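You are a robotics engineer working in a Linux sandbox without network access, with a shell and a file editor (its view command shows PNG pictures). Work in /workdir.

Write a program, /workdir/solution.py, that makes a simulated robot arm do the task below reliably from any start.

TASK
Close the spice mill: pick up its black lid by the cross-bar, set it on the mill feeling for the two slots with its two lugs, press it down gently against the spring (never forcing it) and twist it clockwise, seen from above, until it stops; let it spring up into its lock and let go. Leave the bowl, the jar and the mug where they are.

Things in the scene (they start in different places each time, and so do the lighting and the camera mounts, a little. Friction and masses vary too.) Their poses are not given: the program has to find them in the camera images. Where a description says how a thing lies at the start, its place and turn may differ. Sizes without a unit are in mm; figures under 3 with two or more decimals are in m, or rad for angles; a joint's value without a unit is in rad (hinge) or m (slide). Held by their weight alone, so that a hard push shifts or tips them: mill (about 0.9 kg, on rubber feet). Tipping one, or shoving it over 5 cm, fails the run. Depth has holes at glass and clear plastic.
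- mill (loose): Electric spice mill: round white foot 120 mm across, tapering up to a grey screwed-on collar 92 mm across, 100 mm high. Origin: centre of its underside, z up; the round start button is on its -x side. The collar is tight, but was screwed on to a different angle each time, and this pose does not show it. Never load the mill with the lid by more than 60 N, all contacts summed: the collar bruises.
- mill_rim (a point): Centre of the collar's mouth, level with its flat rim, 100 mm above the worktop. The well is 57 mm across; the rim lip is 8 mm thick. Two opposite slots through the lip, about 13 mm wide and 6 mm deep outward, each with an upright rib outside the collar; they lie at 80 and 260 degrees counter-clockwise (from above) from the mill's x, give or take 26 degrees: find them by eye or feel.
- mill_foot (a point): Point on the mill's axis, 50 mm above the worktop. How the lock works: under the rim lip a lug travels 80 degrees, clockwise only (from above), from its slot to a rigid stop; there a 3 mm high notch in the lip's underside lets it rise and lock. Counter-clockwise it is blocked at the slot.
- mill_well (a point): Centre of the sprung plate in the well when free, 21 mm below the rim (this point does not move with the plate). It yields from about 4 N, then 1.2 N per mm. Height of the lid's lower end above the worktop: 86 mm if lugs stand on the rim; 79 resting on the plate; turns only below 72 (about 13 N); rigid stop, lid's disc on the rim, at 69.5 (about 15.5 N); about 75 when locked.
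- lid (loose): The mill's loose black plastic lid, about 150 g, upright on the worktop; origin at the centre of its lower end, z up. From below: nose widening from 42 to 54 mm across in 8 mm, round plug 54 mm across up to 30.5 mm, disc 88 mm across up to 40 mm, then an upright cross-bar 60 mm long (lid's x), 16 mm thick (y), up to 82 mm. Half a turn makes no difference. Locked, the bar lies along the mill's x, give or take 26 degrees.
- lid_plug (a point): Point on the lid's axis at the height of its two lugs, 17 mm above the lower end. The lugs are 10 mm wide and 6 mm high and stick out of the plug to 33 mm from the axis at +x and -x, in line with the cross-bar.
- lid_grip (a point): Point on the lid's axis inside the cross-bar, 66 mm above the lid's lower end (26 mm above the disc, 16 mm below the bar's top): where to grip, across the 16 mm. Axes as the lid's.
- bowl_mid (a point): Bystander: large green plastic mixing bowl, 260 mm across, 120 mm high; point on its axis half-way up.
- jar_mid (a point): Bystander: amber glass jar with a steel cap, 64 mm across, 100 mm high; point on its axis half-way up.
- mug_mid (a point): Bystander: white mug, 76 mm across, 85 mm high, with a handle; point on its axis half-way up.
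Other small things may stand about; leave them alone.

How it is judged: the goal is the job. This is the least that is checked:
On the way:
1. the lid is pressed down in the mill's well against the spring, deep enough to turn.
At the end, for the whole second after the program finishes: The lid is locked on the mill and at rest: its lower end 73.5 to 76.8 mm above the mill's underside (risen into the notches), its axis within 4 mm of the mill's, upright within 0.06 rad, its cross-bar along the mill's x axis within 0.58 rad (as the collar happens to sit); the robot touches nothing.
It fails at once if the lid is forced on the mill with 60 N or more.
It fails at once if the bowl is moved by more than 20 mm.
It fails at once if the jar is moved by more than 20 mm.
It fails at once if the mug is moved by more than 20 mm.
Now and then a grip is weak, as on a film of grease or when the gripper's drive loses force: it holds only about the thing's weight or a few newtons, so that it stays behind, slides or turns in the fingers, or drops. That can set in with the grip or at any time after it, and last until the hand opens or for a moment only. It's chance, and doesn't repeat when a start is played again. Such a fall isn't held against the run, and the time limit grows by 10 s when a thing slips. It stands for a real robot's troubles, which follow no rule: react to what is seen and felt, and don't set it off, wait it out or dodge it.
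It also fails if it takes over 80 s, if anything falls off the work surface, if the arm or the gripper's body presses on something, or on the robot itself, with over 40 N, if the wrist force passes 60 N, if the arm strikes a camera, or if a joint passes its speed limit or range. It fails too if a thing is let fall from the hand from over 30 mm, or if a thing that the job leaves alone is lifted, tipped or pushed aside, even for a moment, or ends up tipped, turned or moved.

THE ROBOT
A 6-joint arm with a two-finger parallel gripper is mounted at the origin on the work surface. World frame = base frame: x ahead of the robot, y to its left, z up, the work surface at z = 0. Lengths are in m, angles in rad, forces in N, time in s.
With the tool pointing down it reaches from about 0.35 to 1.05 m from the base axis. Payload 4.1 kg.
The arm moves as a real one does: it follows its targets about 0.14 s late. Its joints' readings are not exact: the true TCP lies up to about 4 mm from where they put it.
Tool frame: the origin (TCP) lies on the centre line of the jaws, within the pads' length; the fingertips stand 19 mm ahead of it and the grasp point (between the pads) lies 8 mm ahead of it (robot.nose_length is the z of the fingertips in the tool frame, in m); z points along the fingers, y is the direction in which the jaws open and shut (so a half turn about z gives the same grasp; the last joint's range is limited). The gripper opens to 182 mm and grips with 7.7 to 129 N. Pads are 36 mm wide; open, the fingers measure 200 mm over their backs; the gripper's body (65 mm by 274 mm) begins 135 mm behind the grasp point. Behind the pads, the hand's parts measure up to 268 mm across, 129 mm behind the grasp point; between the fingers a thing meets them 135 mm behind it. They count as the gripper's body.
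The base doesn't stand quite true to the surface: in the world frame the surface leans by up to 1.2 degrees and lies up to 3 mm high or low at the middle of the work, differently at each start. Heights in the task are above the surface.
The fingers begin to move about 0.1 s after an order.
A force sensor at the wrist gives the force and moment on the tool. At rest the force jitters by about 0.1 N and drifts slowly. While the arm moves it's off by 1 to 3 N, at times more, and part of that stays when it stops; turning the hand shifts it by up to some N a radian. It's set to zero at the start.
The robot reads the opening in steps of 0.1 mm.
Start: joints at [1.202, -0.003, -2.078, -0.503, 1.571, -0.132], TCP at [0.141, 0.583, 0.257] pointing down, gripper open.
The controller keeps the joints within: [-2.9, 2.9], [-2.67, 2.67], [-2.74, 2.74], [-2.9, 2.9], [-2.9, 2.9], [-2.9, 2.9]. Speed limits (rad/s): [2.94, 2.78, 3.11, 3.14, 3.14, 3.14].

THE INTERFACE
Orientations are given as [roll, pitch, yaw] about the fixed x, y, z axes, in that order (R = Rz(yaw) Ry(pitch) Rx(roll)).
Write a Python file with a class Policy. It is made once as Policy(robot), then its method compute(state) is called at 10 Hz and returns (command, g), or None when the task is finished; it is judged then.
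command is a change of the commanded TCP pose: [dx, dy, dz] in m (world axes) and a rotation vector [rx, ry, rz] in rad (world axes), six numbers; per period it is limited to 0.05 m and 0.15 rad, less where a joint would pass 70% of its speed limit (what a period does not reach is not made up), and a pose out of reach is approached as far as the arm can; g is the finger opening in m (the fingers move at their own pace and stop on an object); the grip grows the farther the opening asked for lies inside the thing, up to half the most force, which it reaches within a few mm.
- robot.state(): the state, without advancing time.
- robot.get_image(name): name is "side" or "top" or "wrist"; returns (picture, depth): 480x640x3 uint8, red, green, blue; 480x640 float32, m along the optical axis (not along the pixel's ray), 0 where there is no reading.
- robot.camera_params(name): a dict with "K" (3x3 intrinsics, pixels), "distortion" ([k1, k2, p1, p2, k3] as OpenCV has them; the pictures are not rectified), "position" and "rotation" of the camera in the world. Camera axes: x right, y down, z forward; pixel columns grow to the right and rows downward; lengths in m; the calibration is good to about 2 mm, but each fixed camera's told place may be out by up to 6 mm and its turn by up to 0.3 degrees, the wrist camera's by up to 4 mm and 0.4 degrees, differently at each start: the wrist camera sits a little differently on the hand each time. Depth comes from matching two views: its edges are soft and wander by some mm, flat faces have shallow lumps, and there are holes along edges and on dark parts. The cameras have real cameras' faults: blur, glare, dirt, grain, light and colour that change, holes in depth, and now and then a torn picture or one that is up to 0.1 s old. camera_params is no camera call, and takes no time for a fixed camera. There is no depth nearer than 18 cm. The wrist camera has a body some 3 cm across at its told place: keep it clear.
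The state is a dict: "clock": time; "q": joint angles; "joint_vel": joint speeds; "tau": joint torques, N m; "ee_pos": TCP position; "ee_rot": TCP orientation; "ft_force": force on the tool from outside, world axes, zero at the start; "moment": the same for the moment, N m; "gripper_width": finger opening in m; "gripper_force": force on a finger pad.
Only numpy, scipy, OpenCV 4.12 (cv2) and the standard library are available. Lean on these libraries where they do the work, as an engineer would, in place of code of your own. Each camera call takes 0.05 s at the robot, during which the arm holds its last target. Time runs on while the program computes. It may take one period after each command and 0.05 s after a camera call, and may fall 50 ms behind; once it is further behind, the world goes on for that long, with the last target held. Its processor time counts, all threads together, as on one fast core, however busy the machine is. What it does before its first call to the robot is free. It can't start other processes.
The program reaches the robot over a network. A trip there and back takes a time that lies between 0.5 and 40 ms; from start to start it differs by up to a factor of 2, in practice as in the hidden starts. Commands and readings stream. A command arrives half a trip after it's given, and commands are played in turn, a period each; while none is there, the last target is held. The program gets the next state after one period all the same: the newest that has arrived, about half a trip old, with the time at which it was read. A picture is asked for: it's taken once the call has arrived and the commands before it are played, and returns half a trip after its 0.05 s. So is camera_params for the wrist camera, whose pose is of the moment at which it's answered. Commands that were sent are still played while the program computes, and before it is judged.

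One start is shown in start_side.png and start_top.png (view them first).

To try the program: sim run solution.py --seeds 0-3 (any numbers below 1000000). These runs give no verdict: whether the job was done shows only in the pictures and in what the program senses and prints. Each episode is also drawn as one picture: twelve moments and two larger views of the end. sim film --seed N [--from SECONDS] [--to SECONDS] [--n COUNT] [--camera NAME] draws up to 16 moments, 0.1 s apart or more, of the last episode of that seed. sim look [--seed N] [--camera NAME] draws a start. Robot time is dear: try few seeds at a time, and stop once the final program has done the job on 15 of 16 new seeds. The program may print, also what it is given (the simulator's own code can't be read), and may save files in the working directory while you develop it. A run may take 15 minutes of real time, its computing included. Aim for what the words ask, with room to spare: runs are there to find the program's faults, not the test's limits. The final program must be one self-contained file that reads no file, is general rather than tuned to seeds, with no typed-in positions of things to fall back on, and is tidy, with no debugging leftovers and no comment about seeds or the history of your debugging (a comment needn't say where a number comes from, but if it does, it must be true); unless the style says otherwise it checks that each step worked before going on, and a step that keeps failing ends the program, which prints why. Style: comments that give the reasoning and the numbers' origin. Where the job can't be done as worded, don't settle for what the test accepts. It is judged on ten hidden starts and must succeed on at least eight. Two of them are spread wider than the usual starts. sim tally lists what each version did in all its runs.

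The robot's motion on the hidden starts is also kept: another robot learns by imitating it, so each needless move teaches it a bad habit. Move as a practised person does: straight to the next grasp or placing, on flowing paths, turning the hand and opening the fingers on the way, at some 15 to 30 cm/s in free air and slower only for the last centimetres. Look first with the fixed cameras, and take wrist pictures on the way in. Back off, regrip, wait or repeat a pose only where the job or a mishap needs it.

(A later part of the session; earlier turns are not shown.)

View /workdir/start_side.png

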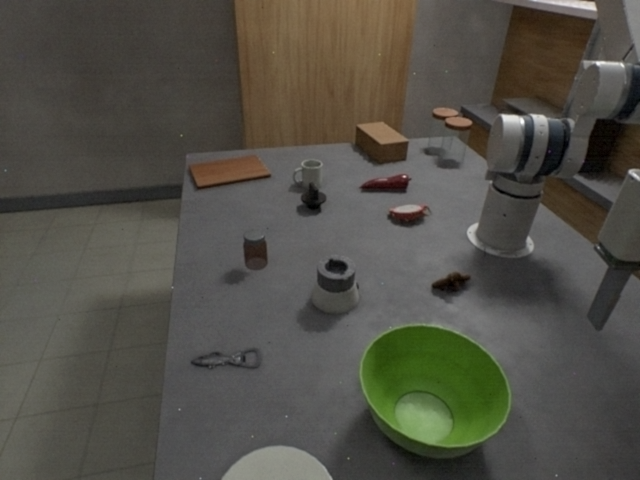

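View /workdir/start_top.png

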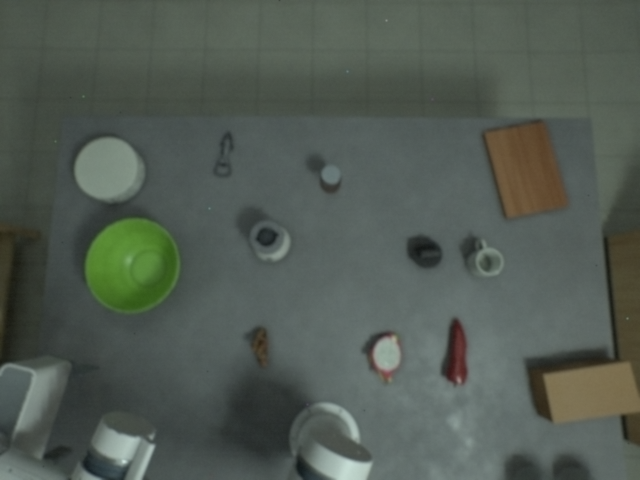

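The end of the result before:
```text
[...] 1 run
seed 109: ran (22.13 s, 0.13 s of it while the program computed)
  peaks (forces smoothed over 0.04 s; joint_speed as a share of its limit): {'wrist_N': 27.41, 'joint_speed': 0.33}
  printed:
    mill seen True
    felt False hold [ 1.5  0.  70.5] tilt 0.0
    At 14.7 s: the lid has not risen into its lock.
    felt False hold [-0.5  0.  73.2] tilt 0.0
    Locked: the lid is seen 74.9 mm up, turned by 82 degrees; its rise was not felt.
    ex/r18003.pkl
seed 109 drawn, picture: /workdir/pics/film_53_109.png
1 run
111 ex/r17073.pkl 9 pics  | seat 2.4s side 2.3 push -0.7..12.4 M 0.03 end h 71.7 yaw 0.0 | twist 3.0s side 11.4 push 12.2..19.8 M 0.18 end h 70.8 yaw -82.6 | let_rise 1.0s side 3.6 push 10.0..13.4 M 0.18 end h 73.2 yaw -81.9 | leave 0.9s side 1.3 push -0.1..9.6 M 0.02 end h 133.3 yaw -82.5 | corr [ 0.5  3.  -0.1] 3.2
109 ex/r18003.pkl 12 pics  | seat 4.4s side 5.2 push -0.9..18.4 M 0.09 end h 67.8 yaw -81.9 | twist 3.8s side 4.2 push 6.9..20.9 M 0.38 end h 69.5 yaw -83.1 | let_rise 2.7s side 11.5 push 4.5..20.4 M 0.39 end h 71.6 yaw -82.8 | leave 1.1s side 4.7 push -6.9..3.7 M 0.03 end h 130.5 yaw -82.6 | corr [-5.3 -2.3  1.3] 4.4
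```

```bash
cd /workdir && python3 -c "import ast;ast.parse(open('solution.py').read())" && sim run solution.py --seeds 200-207 2>&1 | tail -60
```

```bash
cd /workdir && cat solution.py | head -560
```

```bash
cd /workdir && cat solution.py | tail -n +561
```

```text
seed 200: ran (17.52 s, 0.15 s of it while the program computed)
  peaks (forces smoothed over 0.04 s; joint_speed as a share of its limit): {'wrist_N': 15.85, 'joint_speed': 0.33}
  printed:
    Locked: the lid is seen 75.1 mm up, turned by 82 degrees; its rise was felt.
seed 201: ran (16.94 s, 0.17 s of it while the program computed)
  peaks (forces smoothed over 0.04 s; joint_speed as a share of its limit): {'wrist_N': 13.29, 'joint_speed': 0.33}
  printed:
    Locked: the lid is seen 75.3 mm up, turned by 81 degrees; its rise was felt.
seed 202: ran (15.45 s, 0.17 s of it while the program computed)
  peaks (forces smoothed over 0.04 s; joint_speed as a share of its limit): {'wrist_N': 14.17, 'joint_speed': 0.48}
  printed:
    Locked: the lid is seen 75.4 mm up, turned by 81 degrees; its rise was felt.
seed 203: ran (16.59 s, 0.17 s of it while the program computed)
  peaks (forces smoothed over 0.04 s; joint_speed as a share of its limit): {'wrist_N': 15.22, 'joint_speed': 0.33}
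  printed:
    Locked: the lid is seen 75.3 mm up, turned by 81 degrees; its rise was felt.
seed 204: ran (15.84 s, 0.17 s of it while the program computed)
  peaks (forces smoothed over 0.04 s; joint_speed as a share of its limit): {'wrist_N': 20.71, 'joint_speed': 0.38}
  printed:
    Locked: the lid is seen 75.4 mm up, turned by 81 degrees; its rise was felt.
seed 205: ran (16.39 s, 0.17 s of it while the program computed)
  peaks (forces smoothed over 0.04 s; joint_speed as a share of its limit): {'wrist_N': 14.76, 'joint_speed': 0.33}
  printed:
    Locked: the lid is seen 75.8 mm up, turned by 80 degrees; its rise was felt.
seed 206: ran (18.37 s, 0.24 s of it while the program computed)
  peaks (forces smoothed over 0.04 s; joint_speed as a share of its limit): {'wrist_N': 13.98, 'joint_speed': 0.33}
  printed:
    Locked: the lid is seen 75.5 mm up, turned by 81 degrees; its rise was felt.
seed 207: ran (17.43 s, 0.17 s of it while the program computed)
  peaks (forces smoothed over 0.04 s; joint_speed as a share of its limit): {'wrist_N': 22.45, 'joint_speed': 0.33}
  printed:
    Locked: the lid is seen 75.3 mm up, turned by 81 degrees; its rise was felt.
seed 200 drawn, picture: /workdir/pics/film_61_200.png
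seed 201 drawn, picture: /workdir/pics/film_61_201.png
seed 202 drawn, picture: /workdir/pics/film_61_202.png
seed 203 drawn, picture: /workdir/pics/film_61_203.png
seed 204 drawn, picture: /workdir/pics/film_61_204.png
seed 205 drawn, picture: /workdir/pics/film_61_205.png
seed 206 drawn, picture: /workdir/pics/film_61_206.png
seed 207 drawn, picture: /workdir/pics/film_61_207.png
8 run
```

```text
"""Close the spice mill: pick up the lid, seat it, press, twist, let it rise and let go.

The top camera finds the lid and the mill's slots; a wrist picture on the way in to each
refines them; from the first touch on, the wrist's force sensor leads. Every step is checked.
After a mishap the hand lets go, finds the lid again and carries on from where it lies.

Poses are 4x4 matrices in the world frame. Units are m, rad, N and s. Sizes and spring forces
are those of the task's description unless a comment says otherwise.
"""
from functools import partial

import cv2
import numpy as np
from numpy.linalg import inv, norm
from scipy.optimize import least_squares
from scipy.spatial.transform import Rotation
from scipy.special import expit

MM, DEG, PERIOD = 1e-3, np.pi / 180, 0.1

# The lid; heights are above its lower end.
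NOSE_RADIUS, PLUG_RADIUS, NOSE_TOP = 21 * MM, 27 * MM, 8 * MM
DISC_RADIUS, DISC_BOTTOM, DISC_TOP = 44 * MM, 30.5 * MM, 40 * MM
DISC_MID = (DISC_BOTTOM + DISC_TOP) / 2
BAR_LENGTH, BAR_WIDTH, BAR_TOP = 60 * MM, 16 * MM, 82 * MM
LID_WEIGHT = 1.5
TCP_ON_LID = 70 * MM  # the grasp point is then well inside the bar, the tips 11 mm off the disc
# Fallen over, it rests on the disc's edge and either the nose or the bar's long upper edge.
# Its axis is then this far from upright: 53 and 131 degrees.
ON_NOSE = np.arctan2(DISC_BOTTOM, DISC_RADIUS - NOSE_RADIUS)
ON_BAR = np.arctan2(BAR_TOP - DISC_TOP, BAR_WIDTH / 2 - DISC_RADIUS)
# The mill. Its pose here has x along the slots: its own x plays no part in the job.
RIM_TOP, COLLAR_RADIUS, WELL_RADIUS = 100 * MM, 46 * MM, 28.5 * MM
SLOT_WIDTH, SLOT_DEPTH = 13 * MM, 6 * MM
RIB_DEPTH = 3 * MM  # matched to wrist pictures, where a rib is as wide as its slot
LOCK_TURN = 80 * DEG
# Heights of the lid's lower end above the worktop.
ON_RIM, ON_PLATE, LOCKED, BOTTOM = 86 * MM, 79 * MM, 75 * MM, 69.5 * MM
TURNS_BELOW = 72 * MM
TWIST_HEIGHT = (TURNS_BELOW + BOTTOM) / 2
IN_SLOTS = (ON_RIM + ON_PLATE) / 2
CLEAR = 135 * MM  # travel height: 15 mm over the bowl, the tallest thing among the work
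HOVER = 165 * MM  # the same for the TCP, which the fingertips lead by 19 mm
LOOKOUT = 0.24    # height of the TCP from which the wrist camera looks for a fallen lid

OPENING = 50 * MM   # 17 mm either side of the bar, more than the top camera is out
JOINT_LIMIT = 2.9   # of the last joint
FIRM_GRIP = 30.0    # half of what a sound grip reads
SENSOR_LEVER = 0.3  # sensor to the lid's plug: moment over side force, measured in contact
ATTEMPTS, LAST_START = 6, 68.0  # a fresh attempt begun later would not end within the 80 s


class Mishap(Exception):
    """A step did not work, but letting go and starting over may."""


class GiveUp(Exception):
    """Nothing sensible is left to try."""


# ---------------------------------------------------------------- geometry

def pose(position=(0, 0, 0), turn=(0, 0, 0)):
    matrix = np.eye(4)
    matrix[:3, :3] = Rotation.from_rotvec(turn).as_matrix()
    matrix[:3, 3] = position
    return matrix


def flat_pose(x=0.0, y=0.0, z=0.0, yaw=0.0):
    return pose((x, y, z), (0, 0, yaw))


def rpy_pose(position, rpy):
    return pose(position, Rotation.from_euler("xyz", rpy).as_rotvec())


def tcp_pose(state):
    return rpy_pose(state["ee_pos"], state["ee_rot"])


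def plane_pose(plane):
    """A frame on the plane z = a x + b y + c, given as (a, b, c)."""
    normal = np.array([-plane[0], -plane[1], 1.0])
    return pose((0, 0, plane[2]), Rotation.align_vectors(normal, (0, 0, 1))[0].as_rotvec())


def motion(start, end):
    """The shift and the rotation vector, in world axes, that lead from one pose to another."""
    turn = Rotation.from_matrix(end[:3, :3] @ start[:3, :3].T)
    return np.r_[end[:3, 3] - start[:3, 3], turn.as_rotvec()]


def moved(start, step):
    result = pose(start[:3, 3] + step[:3], step[3:])
    result[:3, :3] = result[:3, :3] @ start[:3, :3]
    return result


def yaw_of(matrix):
    return np.arctan2(matrix[1, 0], matrix[0, 0])


def tilt_of(matrix):
    return np.arccos(np.clip(matrix[2, 2], -1, 1))


def wrap(angle, span=2 * np.pi):
    return (angle + span / 2) % span - span / 2


def agree(one, other, distance, angle):
    """Whether two poses are alike; half a turn makes no difference to the lid or the slots."""
    apart = inv(one) @ other
    return norm(apart[:3, 3]) < distance and abs(wrap(yaw_of(apart), np.pi)) < angle


def halfway(one, other):
    apart = inv(one) @ other
    return one @ flat_pose(*apart[:3, 3] / 2, wrap(yaw_of(apart), np.pi) / 2)


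def beyond(value, band):
    """What is left of a reading outside a dead band."""
    return value - np.clip(value, -band, band)


def turn_to_go(lid):
    """How far a lid, given in the mill's frame, has yet to turn to the stop."""
    return wrap(yaw_of(lid) + LOCK_TURN / 2, np.pi) + LOCK_TURN / 2


GRIP = pose((0, 0, TCP_ON_LID), (np.pi, 0, 0))  # the TCP in the lid's frame


# ---------------------------------------------------------------- seeing

class View:
    """One depth picture, with its pixels' rays and the camera's pose."""

    def __init__(self, depth, rays, camera):
        self.depth, self.rays, self.camera = depth, rays, camera

    def _readings(self, frame, radius):
        """Camera position, rays and depths in a frame; cropped to a ball about its origin."""
        window = np.s_[:, :]
        if radius:
            x, y, z = (inv(self.camera) @ frame)[:3, 3]
            half = 1.3 * radius / max(z, radius)  # 1.3: a ball looks larger off the axis
            window = (slice(*np.searchsorted(self.rays[:, 320, 1], (y / z - half, y / z + half))),
                      slice(*np.searchsorted(self.rays[240, :, 0], (x / z - half, x / z + half))))
        valid = self.depth[window] > 0
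        camera = (inv(frame) @ self.camera).astype(np.float32)
        return camera[:3, 3], self.rays[window][valid] @ camera[:3, :3].T, self.depth[window][valid]

    def points(self, frame, radius=None):
        origin, rays, depth = self._readings(frame, radius)
        return origin + rays * depth[:, None]

    def crossings(self, frame, radius):
        """Where rays cross the frame's xy plane near its origin, and the heights they end at."""
        origin, rays, depth = self._readings(frame, radius)
        xy = origin[:2] - rays[:, :2] * (origin[2] / np.minimum(rays[:, 2:], -1e-3))
        near = np.hypot(*xy.T) < radius
        return xy[near], origin[2] + rays[near, 2] * depth[near]


def pixel_rays(params):
    """Each pixel's ray at unit depth. Distortion is smooth: a coarse grid is scaled up."""
    pixels = np.mgrid[1.5:640:4, 1.5:480:4].T.reshape(-1, 1, 2).astype(np.float32)
    xy = cv2.undistortPoints(pixels, params["K"], params["distortion"]).reshape(120, 160, 2)
    return np.dstack([cv2.resize(xy, (640, 480)), np.ones((480, 640), np.float32)])


def fit_plane(points, bands):
    """(a, b, c) of the plane most points lie on, fitted within ever narrower bands."""
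    rows = np.c_[points[:, :2], np.ones(len(points))]
    plane = np.array([0, 0, np.median(points[:, 2])])
    for band in bands:
        near = abs(rows @ plane - points[:, 2]) < band
        plane = np.linalg.lstsq(rows[near], points[near, 2], rcond=None)[0]
    return plane


def find_worktop(views):
    """The worktop's frame, averaged over cameras, as each is out by up to 0.3 degrees."""
    planes = []
    for view in views:
        points = view.points(np.eye(4))[::5]
        reach = np.hypot(points[:, 0], points[:, 1])
        points = points[(reach > 0.2) & (reach < 0.9) & (abs(points[:, 2]) < 30 * MM)]
        planes.append(fit_plane(points, (20 * MM, 10 * MM, 5 * MM, 4 * MM)))
    return plane_pose(np.mean(planes, axis=0))


# A thing's look from above, as rings: (inner radius, outer radius, lowest, highest) in mm and
# the share of the ring that lies between these heights.
MILL_RINGS = [(0, 20, 70, 88, 0.9), (33, 42, 92, 108, 0.9), (66, 78, -10, 20, 0.7)]
LID_RINGS = [(0, 28, 70, 92, 0.25), (32, 41, 31, 49, 0.9), (50, 60, -10, 20, 0.7)]


class HeightMap:
    """The highest point in each cell of the worktop, or -inf where nothing was seen.
    Points and results are in the worktop's frame."""

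    CELL, HALF = 4 * MM, 275  # the map covers the arm's 1.05 m reach
    TOP = 0.19                # higher than the lid on the mill; above that is only the robot

    def __init__(self, points):
        points = points[(points[:, 2] > -20 * MM) & (points[:, 2] < self.TOP)]
        self.heights = np.full((2 * self.HALF,) * 2, -np.inf, np.float32)
        np.maximum.at(self.heights, self.cells(points), points[:, 2])
        self.xy = (np.dstack(np.indices(self.heights.shape)) - self.HALF) * self.CELL

    def cells(self, points):
        index = np.round(points[..., :2] / self.CELL).astype(int) + self.HALF
        return tuple(np.clip(index, 0, 2 * self.HALF - 1).T)

    def spot(self, rings):
        """The place whose heights best match the rings, or None."""
        radius = np.hypot(*np.mgrid[-20:21, -20:21]) * self.CELL / MM
        heights, score = self.heights / MM, 1.0
        for inner, outer, lowest, highest, share in rings:
            ring = np.float32((radius >= inner) & (radius <= outer))
            right = cv2.filter2D(np.float32((heights > lowest) & (heights < highest)), -1, ring)
            known = cv2.filter2D(np.float32(np.isfinite(heights)), -1, ring)
            # Holes count for nothing, unless they take up most of a ring.
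            score = score * np.minimum(right / np.maximum(known, 0.4 * ring.sum()) / share, 1)
        score = cv2.GaussianBlur(score, (0, 0), 1).ravel()
        return self.xy.reshape(-1, 2)[score.argmax()] if score.max() > 0.25 else None

    def erase(self, place, radius):
        self.heights[norm(self.xy - place[:2], axis=2) < radius] = 0

    def solid(self):
        """The heights with holes closed and stray readings removed."""
        return cv2.morphologyEx(cv2.medianBlur(self.heights, 3), cv2.MORPH_CLOSE, np.ones((7, 7)))

    def room(self, blocked):
        """Each cell's distance from the nearest blocked one."""
        free = cv2.medianBlur(np.uint8(~blocked), 3)
        return cv2.distanceTransform(free, cv2.DIST_L2, 5) * self.CELL

    def newcomer(self, points, near):
        """The densest lid-sized clump of points where the worktop was bare, or None."""
        # The map is widened by 12 mm, as two cameras may disagree by that much.
        floor = np.maximum(cv2.dilate(self.solid(), np.ones((7, 7))), 0)
        points = points[(points[:, 2] > floor[self.cells(points)] + 10 * MM) &
                        (points[:, 2] < BAR_TOP + 15 * MM) &
                        (norm(points[:, :2] - near[:2], axis=1) < 0.35)]
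        covered = np.zeros_like(floor)
        covered[self.cells(points)] = 1
        covered = cv2.boxFilter(covered * (floor < 14 * MM), -1, (21, 21), normalize=False)
        if covered.max() < 60:  # cells: a sixth of the disc
            return None
        centre = self.xy.reshape(-1, 2)[covered.argmax()]
        return points[norm(points[:, :2] - centre, axis=1) < 70 * MM]


# Outlines of flat faces, as signed distances: negative inside.

def box_outline(xy, length, width):
    return np.maximum(abs(xy[:, 0]) - length / 2, abs(xy[:, 1]) - width / 2)


def disc_outline(xy):
    return np.hypot(*xy.T) - (DISC_RADIUS - 1 * MM)  # in depth its flat top ends 1 mm short


def bar_outline(xy):
    return box_outline(xy, BAR_LENGTH, BAR_WIDTH)


def ring_outline(xy):
    radius = np.hypot(*xy.T)
    return np.maximum(radius - COLLAR_RADIUS, WELL_RADIUS - radius)


def rim_outline(xy):
    radius = np.hypot(*xy.T)
    ribs = box_outline(xy, 2 * (COLLAR_RADIUS + RIB_DEPTH), SLOT_WIDTH)
    slots = box_outline(xy, 2 * (WELL_RADIUS + SLOT_DEPTH), SLOT_WIDTH)
    return np.maximum(np.minimum(radius - COLLAR_RADIUS, ribs),
                      -np.minimum(radius - WELL_RADIUS, slots))


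class Face:
    """The rays that cross a flat face's plane, sorted into those that end on it and those that
    pass. Rays stopped short of it, by a finger say, and holes in the depth tell nothing and are
    left out, so that an outline can be fitted to a face that is mostly hidden."""

    def __init__(self, view, frame, radius):
        xy, height = view.crossings(frame, radius)
        reach = height < 10 * MM
        # Edges are about a pixel soft, and a pixel spans 1/400 of the distance; the depth's
        # noise grows with the distance too.
        distance = norm(view.camera[:3, 3] - frame[:3, 3])
        self.soft = max(distance / 800, 0.6 * MM)
        xy, hit = xy[reach], height[reach] > -max(distance / 150, 5 * MM)
        thin = len(xy) // 8000 + 1  # enough for a fit, and quick enough to do on the move
        self.xy, self.hit = xy[::thin], hit[::thin]

    def misfit(self, place, outline, soft):
        c, s = np.cos(place[2]), np.sin(place[2])
        return expit(-outline((self.xy - place[:2]) @ [[c, -s], [s, c]]) / soft) - self.hit

    def fit(self, outline, place, soft=None):
        """The (x, y, yaw) near place at which the outline holds the hits and nothing else."""
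        return least_squares(self.misfit, place, args=(outline, soft or self.soft), max_nfev=15,
                             x_scale=(MM, MM, 2 * DEG), xtol=1e-4, ftol=1e-4).x

    def centre(self, outline):
        """Place of a round outline: a blurred fit draws it in from afar, a sharp one ends."""
        return self.fit(outline, self.fit(outline, np.zeros(3), 4 * MM)) * (1, 1, 0)

    def heading(self, outline, place, spread):
        """Place of an outline whose centre is known, turned by up to spread either way."""
        tries = [np.r_[place[:2], yaw] for yaw in np.arange(-spread, spread, 4 * DEG)]
        costs = [norm(self.misfit(each, outline, self.soft)) for each in tries]
        return self.fit(outline, tries[np.argmin(costs)])

    def bears_out(self, outline, place):
        """Whether few rays, other than those grazing an edge, speak against the outline."""
        wrong = abs(self.misfit(place, outline, self.soft)) > 0.93
        return wrong.sum() < 0.2 * self.hit.sum()


def face_level(view, frame, span, may_tilt=False):
    """The frame moved onto the largest flat face within span of its xy plane, or None."""
    points = view.points(frame, 60 * MM)
    points = points[(np.hypot(points[:, 0], points[:, 1]) < 52 * MM) & (abs(points[:, 2]) < span)]
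    if len(points) < 100:
        return None
    if may_tilt:
        return frame @ plane_pose(fit_plane(points, (span, 8 * MM, 4 * MM, 2 * MM)))
    counts, edges = np.histogram(points[:, 2], np.arange(-span, span + 4 * MM, 4 * MM))
    level = edges[counts.argmax()] + 2 * MM
    return frame @ flat_pose(z=np.median(points[abs(points[:, 2] - level) < 5 * MM, 2]))


def measure_mill(view, guess, spread):
    """The mill's pose from its rim, with the slots within spread of the guess, or None."""
    rim = face_level(view, guess @ flat_pose(z=RIM_TOP), 13 * MM)
    if rim is None:
        return None
    face = Face(view, rim, 70 * MM)
    place = face.heading(rim_outline, face.centre(ring_outline), spread)
    if not face.bears_out(rim_outline, place):
        return None
    return rim @ flat_pose(*place[:2], -RIM_TOP, place[2])


def measure_lid(view, guess, held=False, may_tilt=False):
    """The lid's pose from its disc and bar, or None. In the hand the jaws set the bar's line."""
    disc = face_level(view, guess @ flat_pose(z=DISC_TOP), 30 * MM if held else 20 * MM, may_tilt)
    if disc is None:
        return None
    face = Face(view, disc, 70 * MM)
    place = face.centre(disc_outline)
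    if not face.bears_out(disc_outline, place):
        return None
    lid = disc @ flat_pose(*place[:2], -DISC_TOP)
    if held:
        return lid
    face = Face(view, lid @ flat_pose(z=BAR_TOP), 40 * MM)
    if face.hit.sum() < 20:
        return None
    yaw = face.heading(bar_outline, np.zeros(3), np.pi / 2)[2]
    return lid @ flat_pose(yaw=wrap(yaw, np.pi))  # of the two half turns, the one nearer the guess


def lid_distance(points):
    """Roughly the signed distance of points, given in the lid's frame, from its surface."""
    radius, z = np.hypot(points[:, 0], points[:, 1]), points[:, 2]
    plug = np.maximum(radius - np.interp(z, (0, NOSE_TOP), (NOSE_RADIUS, PLUG_RADIUS)),
                      np.maximum(-z, z - DISC_TOP))
    disc = np.maximum(radius - DISC_RADIUS, np.maximum(DISC_BOTTOM - z, z - DISC_TOP))
    bar = np.maximum(bar_outline(points), np.maximum(DISC_BOTTOM - z, z - BAR_TOP))
    return np.minimum(np.minimum(plug, disc), bar)


def resting_height(tilt):
    """Height of the disc's centre when the lid touches the worktop at this tilt."""
    corners = ((NOSE_RADIUS, 0), (DISC_RADIUS, DISC_BOTTOM), (DISC_RADIUS, DISC_TOP),
               (BAR_WIDTH / 2, BAR_TOP))
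    return max(radius * np.sin(tilt) + (DISC_MID - z) * np.cos(tilt) for radius, z in corners)


def fit_lid(points):
    """The pose of a lid lying any way up, or None: the best fit from each way it can rest."""
    points = points[::len(points) // 250 + 1].astype(float)

    def placed(x):
        return pose(x[:3], x[3:]) @ flat_pose(z=-DISC_MID)

    def misfit(x):
        return lid_distance((points - x[:3]) @ cv2.Rodrigues(x[3:])[0] + (0, 0, DISC_MID))

    centre = np.r_[points[:, :2].mean(0), resting_height(ON_NOSE)]
    starts = [(0, 0, roll * DEG) for roll in (0, 60, 120)]
    starts += [(bearing * DEG, tilt, roll * DEG) for bearing in range(0, 360, 45)
               for tilt, roll in ((ON_NOSE, 0), (ON_NOSE, 90), (ON_BAR, 90))]
    fits = [least_squares(misfit, np.r_[centre, Rotation.from_euler("ZYZ", start).as_rotvec()],
                          x_scale=[MM] * 3 + [2 * DEG] * 3, loss="soft_l1", f_scale=2 * MM,
                          max_nfev=20, ftol=1e-3) for start in starts]
    best = min(fits, key=lambda fit: fit.cost)
    return placed(best.x) if np.mean(abs(best.fun) < 3 * MM) > 0.75 else None


def camera_offset(view, tcp, opening):
    """How far off the wrist camera sees the open fingers, in the tool's x and y.

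    Their inner faces lie at half the opening, their sides at half the pads' 36 mm width."""
    points = view.points(tcp)
    points = points[(abs(points[:, 2] + 10 * MM) < 20 * MM) & (abs(points[:, 0]) < 30 * MM)]
    offsets = []
    for side in (-1, 1):
        outward = side * points[:, 1] - opening / 2
        inner = outward[(abs(outward) < 8 * MM) & (points[:, 0] < 10 * MM)]
        if len(inner) < 30:
            return np.zeros(3)
        flank = points[abs(outward - np.median(inner) - 4 * MM) < 2 * MM, 0]
        if len(flank) < 10:
            return np.zeros(3)
        offsets.append((np.median(flank) - 18 * MM, side * np.median(inner), 0))
    return np.clip(np.mean(offsets, axis=0), -5 * MM, 5 * MM)


# ---------------------------------------------------------------- moving

class Strokes:
    """The commanded TCP pose as a sum of smooth strokes. Strokes that overlap in time round off
    the corner between them, and a correction can be laid over a move that is under way."""

    def __init__(self, start):
        self.sent = self.aim = start
        self.running = []  # [periods done, periods in all, step]

    def add(self, goal, seconds, delay=0.0):
        self.running.append([-delay / PERIOD, seconds / PERIOD, motion(self.aim, goal)])
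        self.aim = goal

    def travel(self, goal, delay=0.0):
        """Add a straight move through free air; returns the time from now at which it ends."""
        start, step = self.aim[:2, 3], motion(self.aim, goal)
        # A stroke peaks at 1.5 times its mean speed: this keeps it to some 0.3 m/s and 1.3 rad/s.
        seconds = round(max(0.5 + norm(step[:3]) / 0.25, 0.3 + norm(step[3:]) / 0.9), 1)
        self.add(goal, seconds, delay)
        # The arm's reach ends 0.35 m from the base: bow a path that would cut near it outward.
        middle = start + step[:2] / 2
        bow = min(0.42, norm(start), norm(goal[:2, 3])) - norm(middle)
        if bow > 0:
            self.add(pose((*(bow * middle / norm(middle)), 0)) @ goal, seconds / 2, delay)
            self.add(goal, seconds / 2, delay + seconds / 2)
        return delay + seconds

    def halt(self):
        self.aim, self.running = self.sent, []

    def time_left(self):
        return max((total - done for done, total, _ in self.running), default=0) * PERIOD

    def next_command(self):
        target = self.aim
        for stroke in reversed(self.running):
            stroke[0] += 1
            share = np.clip(stroke[0] / stroke[1], 0, 1)
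            target = moved(target, (share ** 2 * (3 - 2 * share) - 1) * stroke[2])
        self.running = [stroke for stroke in self.running if stroke[0] < stroke[1] - 1e-6]
        # Stay inside the controller's 0.05 m and 0.15 rad: what it cuts off is not made up.
        step = motion(self.sent, target)
        step /= max(1, norm(step[:3]) / 0.045, norm(step[3:]) / 0.14)
        self.sent = moved(self.sent, step)
        return step


class Policy:
    """The job is a generator that yields once a period; compute() turns that into commands."""

    def __init__(self, robot):
        self.robot = robot
        self.job = self.run()
        self.state = self.strokes = self.opening = None
        self.cameras = {}                     # name: (pixel rays, pose in the world or the tool)
        self.worktop = self.mill = self.lid = None
        self.scenery = None                   # height map of everything but the lid
        self.hold = inv(GRIP)                 # the lid in the tool's frame
        self.tare = np.zeros(6)

    def compute(self, state):
        self.state = state
        try:
            next(self.job)
        except StopIteration:
            return None
        except GiveUp as reason:
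            print(f"Giving up: {reason}.")
            return None
        return self.strokes.next_command(), self.opening

    def run(self):
        self.strokes, self.opening = Strokes(tcp_pose(self.state)), self.state["gripper_width"]
        self.set_up_cameras()
        self.survey()
        for attempt in range(ATTEMPTS):
            try:
                if attempt:
                    yield from self.recover()
                if self.opening > 0:
                    yield from self.grasp(first=attempt == 0)
                if not self.in_well():
                    yield from self.carry()
                yield from self.seat()
                yield from self.twist()
                # Under the lip it can rise 2.5 mm at most, into the notches about 4. It rises
                # the last bit while the fingers start to open, so the mill is not pulled up.
                felt = yield from self.let_rise(3 * MM)
                yield from self.leave(felt)
                return
            except Mishap as mishap:
                print(f"At {self.state['clock']:.1f} s: {mishap}.")
                if self.state["clock"] > LAST_START:
                    raise GiveUp("no time is left for another attempt")
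        raise GiveUp(f"{ATTEMPTS} attempts have failed")

    # ------------------------------------------------------------ senses

    def set_up_cameras(self):
        for name in ("top", "side", "wrist"):
            params = self.robot.camera_params(name)
            camera = rpy_pose(params["position"], params["rotation"])
            self.cameras[name] = pixel_rays(params), camera
        # An error in the wrist camera's mount would have the hand twist about the wrong axis.
        tcp = tcp_pose(self.state)
        rays, camera = self.cameras["wrist"]
        view = View(self.robot.get_image("wrist")[1], rays, camera)
        offset = camera_offset(view, tcp, self.state["gripper_width"])
        self.cameras["wrist"] = rays, pose(-offset) @ inv(tcp) @ camera

    def look(self, name):
        rays, camera = self.cameras[name]
        before = self.robot.state()
        depth = self.robot.get_image(name)[1]
        if name == "wrist":
            # The picture dates from the start of the call's 0.05 s; the arm moves on meanwhile.
            after = self.robot.state()
            share = max(1 - 0.05 / max(after["clock"] - before["clock"], 0.05), 0)
            tcp = tcp_pose(before)
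            camera = moved(tcp, share * motion(tcp, tcp_pose(after))) @ camera
        return View(depth, rays, camera)

    def survey(self):
        """Find the worktop, the mill and the lid. Two pictures must agree, as one may be torn.
        The top camera sees them best; the side camera steps in if it fails."""
        views = [self.look("top")]
        self.worktop = find_worktop([views[0], self.look("side")])
        self.scenery = HeightMap(views[0].points(self.worktop))

        def find(name, rings, measure, angle):
            found = []
```

```text
            for index, camera in enumerate(["top"] * 6 + ["side"] * 3):
                if index == len(views):
                    views.append(self.look(camera))
                if index == 1 and found:
                    guess = found[0]
                else:
                    chart = HeightMap(views[index].points(self.worktop)) if index else self.scenery
                    place = chart.spot(rings)
                    guess = None if place is None else self.worktop @ flat_pose(*place)
                thing = None if guess is None else measure(views[index], guess)
                if thing is not None:
                    for other in found:
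                        if agree(thing, other, 5 * MM, angle):
                            return halfway(thing, other)
                    found.append(thing)
            raise GiveUp(f"the fixed cameras do not show the {name}")

        self.mill = find("mill", MILL_RINGS, partial(measure_mill, spread=np.pi / 2), 8 * DEG)
        self.lid = find("lid", LID_RINGS, measure_lid, 15 * DEG)
        self.scenery.erase((inv(self.worktop) @ self.lid)[:3, 3], DISC_RADIUS + 15 * MM)

    def reading(self):
        return np.r_[self.state["ft_force"], self.state["moment"]]

    def load(self):
        """(Side force as x and y, upward force, torque about the vertical) on the held lid.

        The side force is taken from the moments, which drift far less than the forces do."""
        wrench = self.reading() - self.tare
        force, moment = wrench[:3] @ self.worktop[:3, :3], wrench[3:] @ self.worktop[:3, :3]
        return np.array([-moment[1], moment[0]]) / SENSOR_LEVER, force[2], moment[2]

    def lid_on_mill(self):
        """The held lid's pose in the mill's frame, going by the arm's readings."""
        return inv(self.mill) @ tcp_pose(self.state) @ self.hold

    def in_well(self, lid=None):
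        """Whether a lid, by default the held one, has its lugs below the rim."""
        place = (self.lid_on_mill() if lid is None else inv(self.mill) @ lid)[:3, 3]
        return norm(place[:2]) < 10 * MM and place[2] < IN_SLOTS

    def grip_is_firm(self):
        """A bar that turns in weak jaws prises them apart: 2.5 mm is 4 degrees on these pads."""
        gap = self.state["gripper_width"] - BAR_WIDTH
        return self.state["gripper_force"] > FIRM_GRIP and abs(gap) < 2.5 * MM

    def check_held(self):
        if self.state["gripper_width"] < BAR_WIDTH - 4 * MM:
            raise Mishap("the lid has slipped out of the hand")

    def check_firm(self):
        """For when the lid stands on something, so that it can be gripped afresh."""
        self.check_held()
        if not self.grip_is_firm():
            raise Mishap("the grip is weak")

    def confirm(self, measure, expected, distance, angle):
        """A pose from the wrist camera, or None. A picture may be stale or torn, so a result
        far from the expected one must be borne out by the next."""
        for _ in range(4):
            found = measure(self.look("wrist"))
            if found is not None:
                if agree(found, expected, distance, angle):
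                    return found
                expected = found
            yield
        return None

    def measure_hold(self, view):
        """Learn how the lid sits in the hand: it can slide, and tilt about the jaws' axis."""
        tcp = view.camera @ inv(self.cameras["wrist"][1])
        lid = measure_lid(view, tcp @ self.hold, held=True, may_tilt=True)
        if lid is None:
            return
        hold = inv(tcp) @ lid
        tilt = np.arctan2(hold[0, 2], -hold[2, 2])
        # The depth's lumps feign a degree or so of tilt: heed only what is well beyond that.
        tilt = tilt if abs(tilt) > 2.5 * DEG else 0.0
        disc = (hold @ flat_pose(z=DISC_TOP))[:3, 3] * (1, 0, 1)  # the jaws centre the bar
        self.hold = pose(disc, (0, -tilt, 0)) @ pose(turn=(np.pi, 0, 0)) @ flat_pose(z=-DISC_TOP)

    # ------------------------------------------------------------ free moves

    def play(self, until=0.0):
        """Let the strokes run until that many seconds of them are left."""
        while self.strokes.time_left() > until + 1e-6:
            yield

    def at_height(self, frame, height):
        """The frame shifted along the worktop's normal to that height."""
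        rise = height - (inv(self.worktop) @ frame)[2, 3]
        return pose(rise * self.worktop[:3, 2]) @ frame

    def facing(self, frame, twist=0.0, spare=0.35, then_mill=False):
        """Of a frame and its half turn, the one the hand reaches with the least turning while
        the last joint has room for a clockwise twist and some to spare. With then_mill, the
        turning from there to the mill's slots counts too."""

        def ways(start, joint, frame, twist):
            # With the tool down, the joint's angle grows with the arm's bearing and falls with
            # the hand's yaw.
            swing = np.arctan2(frame[1, 3], frame[0, 3]) - np.arctan2(start[1, 3], start[0, 3])
            for way in (frame, frame @ flat_pose(yaw=np.pi)):
                turn = wrap(yaw_of(way) - yaw_of(start))
                end = joint + swing - turn
                excess = max(abs(end), abs(end + twist)) - (JOINT_LIMIT - spare)
                yield abs(turn) + 100 * max(excess, 0), way, end

        def cost(option):
            own, way, joint = option
            onward = min(each[0] for each in ways(way, joint, self.mill, LOCK_TURN))
            return own + onward if then_mill else own

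        return min(ways(tcp_pose(self.state), self.state["q"][5], frame, twist), key=cost)[1]

    def settle(self):
        """Let the arm come to rest. If it fell short of its commands, go on from where it is."""
        for _ in range(3):
            yield
        error = motion(self.strokes.aim, tcp_pose(self.state))
        if norm(error[:3]) > 12 * MM or norm(error[3:]) > 3 * DEG:
            self.strokes = Strokes(tcp_pose(self.state))

    def grasp(self, first):
        """Swoop down onto the bar, taking a wrist picture as the hand begins to sink."""
        self.opening = OPENING
        if self.in_well(self.lid):
            self.lid = self.facing(self.lid, twist=turn_to_go(inv(self.mill) @ self.lid), spare=0.2)
        else:
            self.lid = self.facing(self.lid, then_mill=first)
        grip = self.lid @ GRIP
        off = inv(grip) @ self.strokes.aim
        if not first and norm(off[:2, 3]) < 10 * MM and abs(yaw_of(off)) < 10 * DEG:
            self.strokes.travel(grip)  # just seen, and the fingers are lined up with it
        else:
            above = self.at_height(grip, max(HOVER, grip[2, 3] + 60 * MM))
            lift = above[2, 3] - self.strokes.aim[2, 3]
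            if lift > 0:  # the fingers must be off the bar before the hand turns
                self.strokes.add(pose((0, 0, lift)) @ self.strokes.aim, 0.7)
            arrival = self.strokes.travel(above, delay=0.5 if lift > 0 else 0)
            self.strokes.add(grip, 1.1, delay=arrival - 0.4)
            yield from self.play(until=0.7)
            yield from self.refine_lid(first)
        yield from self.play(until=0.1)
        self.opening = 0.0  # the fingers start 0.1 s late, and meet the bar as the arm settles
        for _ in range(7):
            yield
            if self.grip_is_firm():
                break
        # The arm may have stopped a little short; the jaws square and centre the bar.
        self.hold = inv(GRIP)
        self.hold[:3, 3] = (inv(tcp_pose(self.state)) @ self.lid)[:3, 3] * (1, 0, 1)
        self.tare = self.reading() - (0, 0, LID_WEIGHT, 0, 0, 0)  # as it will be once lifted
        self.check_firm()

    def refine_lid(self, first):
        lid = yield from self.confirm(lambda view: measure_lid(view, self.lid), self.lid,
                                      10 * MM, 12 * DEG)
        if lid is None:
            raise Mishap("the wrist camera does not show the lid where it should be")
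        if first:
            # The top camera is out by about as much at the mill as it proves to be here.
            self.mill = pose(lid[:3, 3] - self.lid[:3, 3]) @ self.mill
        self.lid = lid
        self.strokes.add(self.lid @ GRIP, 0.5)

    def carry(self):
        """Lift the lid over to the mill in one arch, lugs turned to the slots on the way."""
        self.mill = self.facing(self.mill, twist=LOCK_TURN)
        lifted = self.at_height(self.strokes.aim @ self.hold, CLEAR) @ inv(self.hold)
        # The arch comes down from 8 mm behind the mill, which bares more rim to the camera.
        above = self.at_height(self.mill @ flat_pose(x=-8 * MM), CLEAR) @ inv(self.hold)
        # Sideways only from half-way up: the fingers have then left a bar that stays behind.
        self.strokes.add(lifted, 0.8)
        self.strokes.add(self.mouth(), 0.9, delay=self.strokes.travel(above, delay=0.4) - 0.2)
        readings = []
        for _ in self.play(until=0.5):
            self.check_held()
            readings.append(self.reading())
            yield

        # One picture shows the lid in the hand and, past the disc's edge, the collar with a
        # rib, so the camera's own errors cancel. Failing that, the top camera's word stands.
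        def measure_both(view):
            self.measure_hold(view)
            return measure_mill(view, self.mill, 14 * DEG)

        mill = yield from self.confirm(measure_both, self.mill, 6 * MM, 6 * DEG)
        if mill is not None:
            self.mill = mill
        self.strokes.add(self.mouth(), 0.4)
        for _ in self.play(until=0.1):
            self.check_held()
            readings.append(self.reading())
            yield
        # The sensor shifts as the hand moves and turns: zero it on the last of the free air.
        self.tare = np.median(readings[-5:], axis=0)

    def mouth(self):
        """The TCP's pose with the lid's nose just over the well."""
        return self.mill @ flat_pose(z=RIM_TOP + 1 * MM) @ inv(self.hold)

    # ------------------------------------------------------------ moves in contact

    def nudge(self, climb, spin, drift=(0, 0)):
        """Move the lid at these speeds along and about its axis for a period, while it gives
        way sideways. The arm answers a quarter of a second late, so 8 mm/s carries it 2 mm too
        far: less than the plug's 3 mm of play, and it cannot rattle from wall to wall."""
        side = np.clip(beyond(self.load()[0], 0.7) * 1.0 * MM + drift, -8 * MM, 8 * MM)
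        axes = self.worktop[:3, :3]
        step = np.r_[axes @ np.r_[side, climb], axes[:, 2] * spin] * PERIOD
        self.strokes.add(moved(self.strokes.aim @ self.hold, step) @ inv(self.hold), PERIOD)

    def seat(self):
        """Lower the lid, feel for the slots if the lugs land on the rim, and press it down."""
        from_above = not self.in_well()
        sweeps = [angle * DEG for angle in (-7, 7, -16, 16, -30, 30)]
        leaning, perch = 0, np.inf  # periods spent leaning on the mill, and at what height
        for _ in range(250):
            self.check_held()
            _, push, torque = self.load()
            lid = self.lid_on_mill()
            height = lid[2, 3]
            spin = np.clip(beyond(torque, 0.06) * 0.5, -0.1, 0.1)  # give way to a slot's wall
            if height < BOTTOM - 35 * MM:
                raise Mishap("the lid meets nothing in the well")
            # Slowest just above the two rigid landings: lugs on the rim, and disc on the rim.
            climb = -np.interp(height / MM, (73, 77, 84, 86, 90, 100), (4, 14, 14, 10, 10, 30)) * MM
            if height < IN_SLOTS:
                # The spring gives 15.5 N at most and the sensor may be 3 N off: more than their
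                # sum is a rigid stop.
                rigid = push > 18.5
                # A first press stops short of that. A repeated one goes on to it, so that heights
                # are known by feel, in case the camera's were what went wrong.
                if rigid or (from_above and push > 8 and height < TURNS_BELOW - 0.4 * MM):
                    # If force and height don't go together, it may have slid in the fingers.
                    if push < 11 or abs(height - TWIST_HEIGHT) > 2.5 * MM:
                        self.measure_hold(self.look("wrist"))
                        height = self.lid_on_mill()[2, 3]
                    if height < (LOCKED if rigid else TURNS_BELOW):
                        # Having come from above, the lugs now lie in the slots.
                        self.mill = self.mill @ flat_pose(z=height - BOTTOM if rigid else 0,
                                                          yaw=yaw_of(lid) if from_above else 0)
                        return
                    if rigid and height < IN_SLOTS:
                        raise Mishap("the lid jams in the well")
                climb = max(climb, -np.interp(push, (7, 12, 18), (14 * MM, 5 * MM, 2 * MM)))
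            elif push > 3.5:
                leaning, perch = leaning + 1, height
                if leaning % 25 == 4:  # it does not sink: has it slid in the fingers?
                    self.measure_hold(self.look("wrist"))
                # Lean with 6 to 12 N. The joints stick, so a narrower band makes the arm bounce.
                climb = np.clip(beyond(push - 9, 3) * 0.5 * MM, -1 * MM, 8 * MM)
                if height > ON_RIM + 4 * MM:
                    if leaning > 35:
                        raise Mishap("the lid's nose does not enter the well")
                elif leaning > 1:
                    self.check_firm()
                    ahead = sweeps[0] - yaw_of(lid)
                    if abs(ahead) < 1.5 * DEG or torque * np.sign(ahead) < -0.45:
                        sweeps.pop(0)
                        if not sweeps:
                            break
                    # A lug has 3 mm, about 5 degrees, to drop in: some four periods at this pace.
                    spin = np.sign(ahead) * 12 * DEG
            elif abs(height - perch) < 1.5 * MM:
                climb = -4 * MM  # over the slots, or merely lifted off: find out gently
            self.nudge(climb, spin)
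            yield
        raise Mishap("the lugs do not find the slots")

    def twist(self):
        """Turn clockwise between lip and rigid stop: gently until the lugs are under the lip,
        briskly from there, and slowly again to feel for the end."""
        level = min(self.lid_on_mill()[2, 3], TURNS_BELOW) - 0.4 * MM
        most_push = 16.5  # 1 N over the spring's most: beyond it the disc rubs on the rim
        speed, torques, stuck = 0.0, [], 0
        for _ in range(120):
            self.check_firm()
            _, push, torque = self.load()
            lid = self.lid_on_mill()
            left = turn_to_go(lid)
            ahead = turn_to_go(inv(self.mill) @ self.strokes.aim @ self.hold)  # as commanded
            if left < -15 * DEG:
                break
            # Running friction is some 0.1 N m, and the stop shows as a rise over it. Half a N m
            # is 16 N on the lugs, which with the spring's load is half of what the collar bears.
            friction = np.median(torques[-8:]) if len(torques) > 3 else 0.1
            midway = 3 * DEG < left < LOCK_TURN - 6 * DEG
            if torque < min(friction + (0.3 if midway else 0.14), 0.5):
                torques.append(torque)
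                pace = np.interp(ahead / DEG, (1, 19, 66, 74), (7, 60, 60, 16)) * DEG
                speed = min(max(speed, 0) + 14 * DEG, pace)
            else:
                # The commands run ahead of the arm: take that back before it winds up.
                speed = min(ahead - left, -0.3 * DEG) / PERIOD
                if left < 10 * DEG:
                    self.nudge(0, -speed)
                    yield
                    return
                # Too soon for the stop: the lugs catch on the lip, so go a little deeper.
                stuck += 1
                if stuck > 12:
                    raise Mishap(f"the lid sticks {left / DEG:.0f} degrees short of the stop")
                level, most_push = level - 0.4 * MM, most_push + 0.4
            if push > most_push:
                level, climb = max(level, lid[2, 3] + 0.2 * MM), (push - most_push + 1) * 1.2 * MM
            else:
                climb = 3 * (level - lid[2, 3])
            self.nudge(np.clip(climb, -5 * MM, 15 * MM), -speed)
            yield
        raise Mishap("the lid turns without meeting the stop")

    def let_rise(self, distance):
        """Give way to the spring; returns whether it went on pushing for the whole distance."""
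        start = (inv(self.worktop) @ self.mill @ self.lid_on_mill())[:3, 3]
        for _ in range(30):
            _, push, torque = self.load()
            gone = (inv(self.worktop) @ self.mill @ self.lid_on_mill())[:3, 3] - start
            if gone[2] > distance or push < 4:
                return gone[2] > distance
            # On reversing, the joints come unstuck one by one and the hand wanders sideways:
            # steer it back. Ease off the stop, but keep the lugs against it, under the notches.
            self.nudge(np.interp(gone[2], (1 * MM, 3 * MM), (9 * MM, 6 * MM)),
                       np.clip((torque - 0.2) * 0.2, 0, 0.1), drift=-4 * gone[:2])
            yield
        return False

    # ------------------------------------------------------------ letting go

    def let_go(self):
        self.opening = OPENING
        for _ in range(10):
            yield
            if self.state["gripper_width"] > 24 * MM:
                return
        raise GiveUp("the fingers do not open")

    def leave(self, felt):
        """Let go, see that the lid stays locked, and lift the fingers clear of the bar."""
        guess = tcp_pose(self.state) @ self.hold
        yield from self.let_go()
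        for _ in range(3):
            lid = measure_lid(self.look("wrist"), guess)
            if lid is not None:
                break
        else:
            raise Mishap("the lid is not to be seen on the mill")
        lid = inv(self.mill) @ lid
        # Either the rise that was felt or the height that is seen tells the notch from the lip.
        risen = felt or lid[2, 3] > (TURNS_BELOW + LOCKED) / 2
        if not risen or lid[2, 3] > ON_PLATE + 1 * MM or abs(turn_to_go(lid)) > 15 * DEG:
            raise Mishap("the lid has not risen into its lock")
        self.strokes.add(self.strokes.aim @ flat_pose(z=-70 * MM), 0.7)
        yield from self.play()
        print(f"Locked: the lid is seen {lid[2, 3] / MM:.1f} mm up, turned by "
              f"{(LOCK_TURN - turn_to_go(lid)) / DEG:.0f} degrees; its rise was "
              f"{'felt' if felt else 'not felt'}.")

    # ------------------------------------------------------------ after a mishap

    def recover(self):
        """Keep a good grip on a lid that is out of the well; else let go and find the lid."""
        self.strokes.halt()
        if self.opening == 0:
            if self.grip_is_firm() and not self.in_well():
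                return
            if self.state["gripper_width"] < BAR_WIDTH - 4 * MM:
                # The empty fingers may be on their way down onto the lid.
                self.strokes.add(pose((0, 0, 20 * MM)) @ self.strokes.aim, 0.2)
            elif self.in_well():
                # Released under load, the spring would throw the lid.
                yield from self.let_rise(ON_PLATE - BOTTOM)
        in_hand = tcp_pose(self.state) @ self.hold
        yield from self.let_go()
        yield from self.settle()
        # Mostly it is still between the fingers, or where it was gripped.
        view = self.look("wrist")
        lid = measure_lid(view, in_hand)
        if lid is None:
            lid = measure_lid(view, self.lid)
        if lid is None:
            self.strokes.add(self.at_height(self.strokes.aim, LOOKOUT), 0.8)
            yield from self.play()
            yield
            # It may have dropped onto the mill, and hang askew in the well.
            lid = measure_lid(self.look("wrist"), self.mill @ flat_pose(z=IN_SLOTS), may_tilt=True)
        self.lid = lid if lid is not None else (yield from self.stand_up())

    def stand_up(self):
        """Find a lid that has fallen on the worktop and, if need be, set it upright."""
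        for _ in range(4):
            lid = yield from self.find_fallen()
            if tilt_of(lid) < 15 * DEG:
                return self.worktop @ flat_pose(*lid[:3, 3], yaw_of(lid))
            yield from self.turn_up(lid)
        raise GiveUp("the lid will not stand up")

    def find_fallen(self):
        """The lid's pose on the worktop, from a wrist picture taken above it once it lies still."""
        here = (inv(self.worktop) @ self.strokes.aim)[:3, 3]
        earlier = None
        for _ in range(8):
            yield
            for name in ("wrist", "side", "top"):
                view = self.look(name)
                points = view.points(self.worktop)
                clump = self.scenery.newcomer(points, here)
                if clump is not None:
                    break
            else:
                continue
            # The wrist camera sees best what lies straight below it, clear of the fingers.
            below = inv(self.worktop) @ self.strokes.aim @ self.cameras["wrist"][1]
            if name != "wrist" or norm(below[:2, 3] - clump[:, :2].mean(0)) > 80 * MM:
                goal = flat_pose(*clump[:, :2].mean(0), LOOKOUT, yaw_of(self.strokes.aim))
                goal = self.facing(self.worktop @ goal) @ pose((-70 * MM, 0, 0), (np.pi, 0, 0))
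                self.strokes.travel(goal)
                yield from self.play()
                yield from self.settle()
                continue
            lid = fit_lid(clump)
            if lid is not None and earlier is not None:
                apart = inv(earlier) @ lid
                if norm(apart[:3, 3]) < 5 * MM and tilt_of(apart) < 6 * DEG:
                    return lid
            earlier = lid
        raise GiveUp("the lid is not to be found at rest")

    def plan_turn(self, lid):
        """The TCP's poses for gripping a fallen lid across its disc and for setting it down in
        the open, turned up by at most 55 degrees: enough to tip it from its bar onto its nose,
        or from its nose to upright. The hand leans 13 degrees before and 42 after, at which its
        body passes over all but the bowl. Leaning the fingers away from the base folds the
        elbow to its limit, so the larger lean is made towards the base or sideways."""
        tilt, centre = tilt_of(lid), (lid @ flat_pose(z=DISC_MID))[:3, 3]
        bearing = np.arctan2(lid[1, 2], lid[0, 2])  # where the bar points

        def hinge(bearing):  # turning about it raises the bar
            return np.array([np.sin(bearing), -np.cos(bearing), 0])

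        heights = self.scenery.solid()
        room = self.scenery.room(abs(heights) > 14 * MM)
        fingers = centre + np.outer((-1, 1), hinge(bearing)) * (DISC_RADIUS + 12 * MM)
        if room[self.scenery.cells(fingers)].min() < 8 * MM:
            raise GiveUp("the lid has fallen where the fingers cannot get round it")
        # The open fingers need 0.1 m around the place, the leaning hand's body 0.2 m.
        reach = norm(self.scenery.xy, axis=2)
        places = self.scenery.xy[(room > 0.1) & (reach > 0.48) & (reach < 0.72) &
                                 (self.scenery.room(heights > RIM_TOP + 8 * MM) > 0.2)]
        if not len(places):
            raise GiveUp("there is no free place to stand the lid")
        place = places[norm(places - centre[:2], axis=1).argmin()]
        off_outward = wrap(bearing - np.arctan2(place[1], place[0]))
        swivel = np.copysign(max(100 * DEG - abs(off_outward), 0), off_outward)
        cramped = norm(centre[:2]) < 0.48 and abs(off_outward) > 120 * DEG
        before = 0 if cramped else 13 * DEG
        after = min(42 * DEG, tilt - before)
        # Set it down at the height it was seen at, which carries the camera's error with it.
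        error = np.clip(centre[2] - resting_height(tilt), -6 * MM, 6 * MM)
        height = resting_height(tilt - before - after) + error + 1 * MM
        yaw = yaw_of(self.facing(flat_pose(*centre, bearing), twist=-swivel, spare=0.7))

        def hand(position, lean, swivel):
            # The grasp point, 8 mm ahead of the TCP, goes to the disc's centre.
            grip = flat_pose(yaw=yaw + swivel) @ pose((0, 0, 8 * MM), (np.pi, 0, 0))
            return self.worktop @ pose(position, hinge(bearing + swivel) * lean) @ grip

        return hand(centre, -before, 0), hand((*place, height), after, swivel)

    def turn_up(self, lid):
        """Turn a fallen lid one rest nearer to upright; the next look shows how that went."""
        pick, drop = self.plan_turn(lid)
        self.opening = 2 * DISC_RADIUS + 16 * MM
        self.strokes.add(pick, 1.4, delay=self.strokes.travel(self.at_height(pick, HOVER)) - 0.2)
        if (yield from self.play_guarded(10)):
            self.opening = 2 * DISC_RADIUS - 20 * MM
            for _ in range(5):
                yield
        if self.state["gripper_force"] > FIRM_GRIP:
            self.strokes.add(self.at_height(pick, HOVER), 0.8)
            arrival = self.strokes.travel(self.at_height(drop, HOVER), delay=0.4)
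            self.strokes.add(drop, 1.5, delay=arrival - 0.3)
            yield from self.play_guarded(8)
            yield
        self.opening = 2 * DISC_RADIUS + 16 * MM
        for _ in range(4):
            yield
        # Draw the fingers out, and bring the hand upright once they are clear.
        raised = self.at_height(self.strokes.aim, LOOKOUT)
        level = Rotation.align_vectors(-self.worktop[:3, 2], raised[:3, 2])[0].as_rotvec()
        self.strokes.add(raised, 1.1)
        self.strokes.travel(moved(raised, np.r_[0, 0, 0, level]), delay=0.5)
        yield from self.play()
        yield from self.settle()

    def play_guarded(self, limit):
        """Play the strokes out; stop and return False if the hand is pushed up harder than this."""
        tare = self.state["ft_force"][2]
        for _ in self.play():
            if self.state["ft_force"][2] - tare > limit:
                self.strokes.halt()
                return False
            yield
        return True
```

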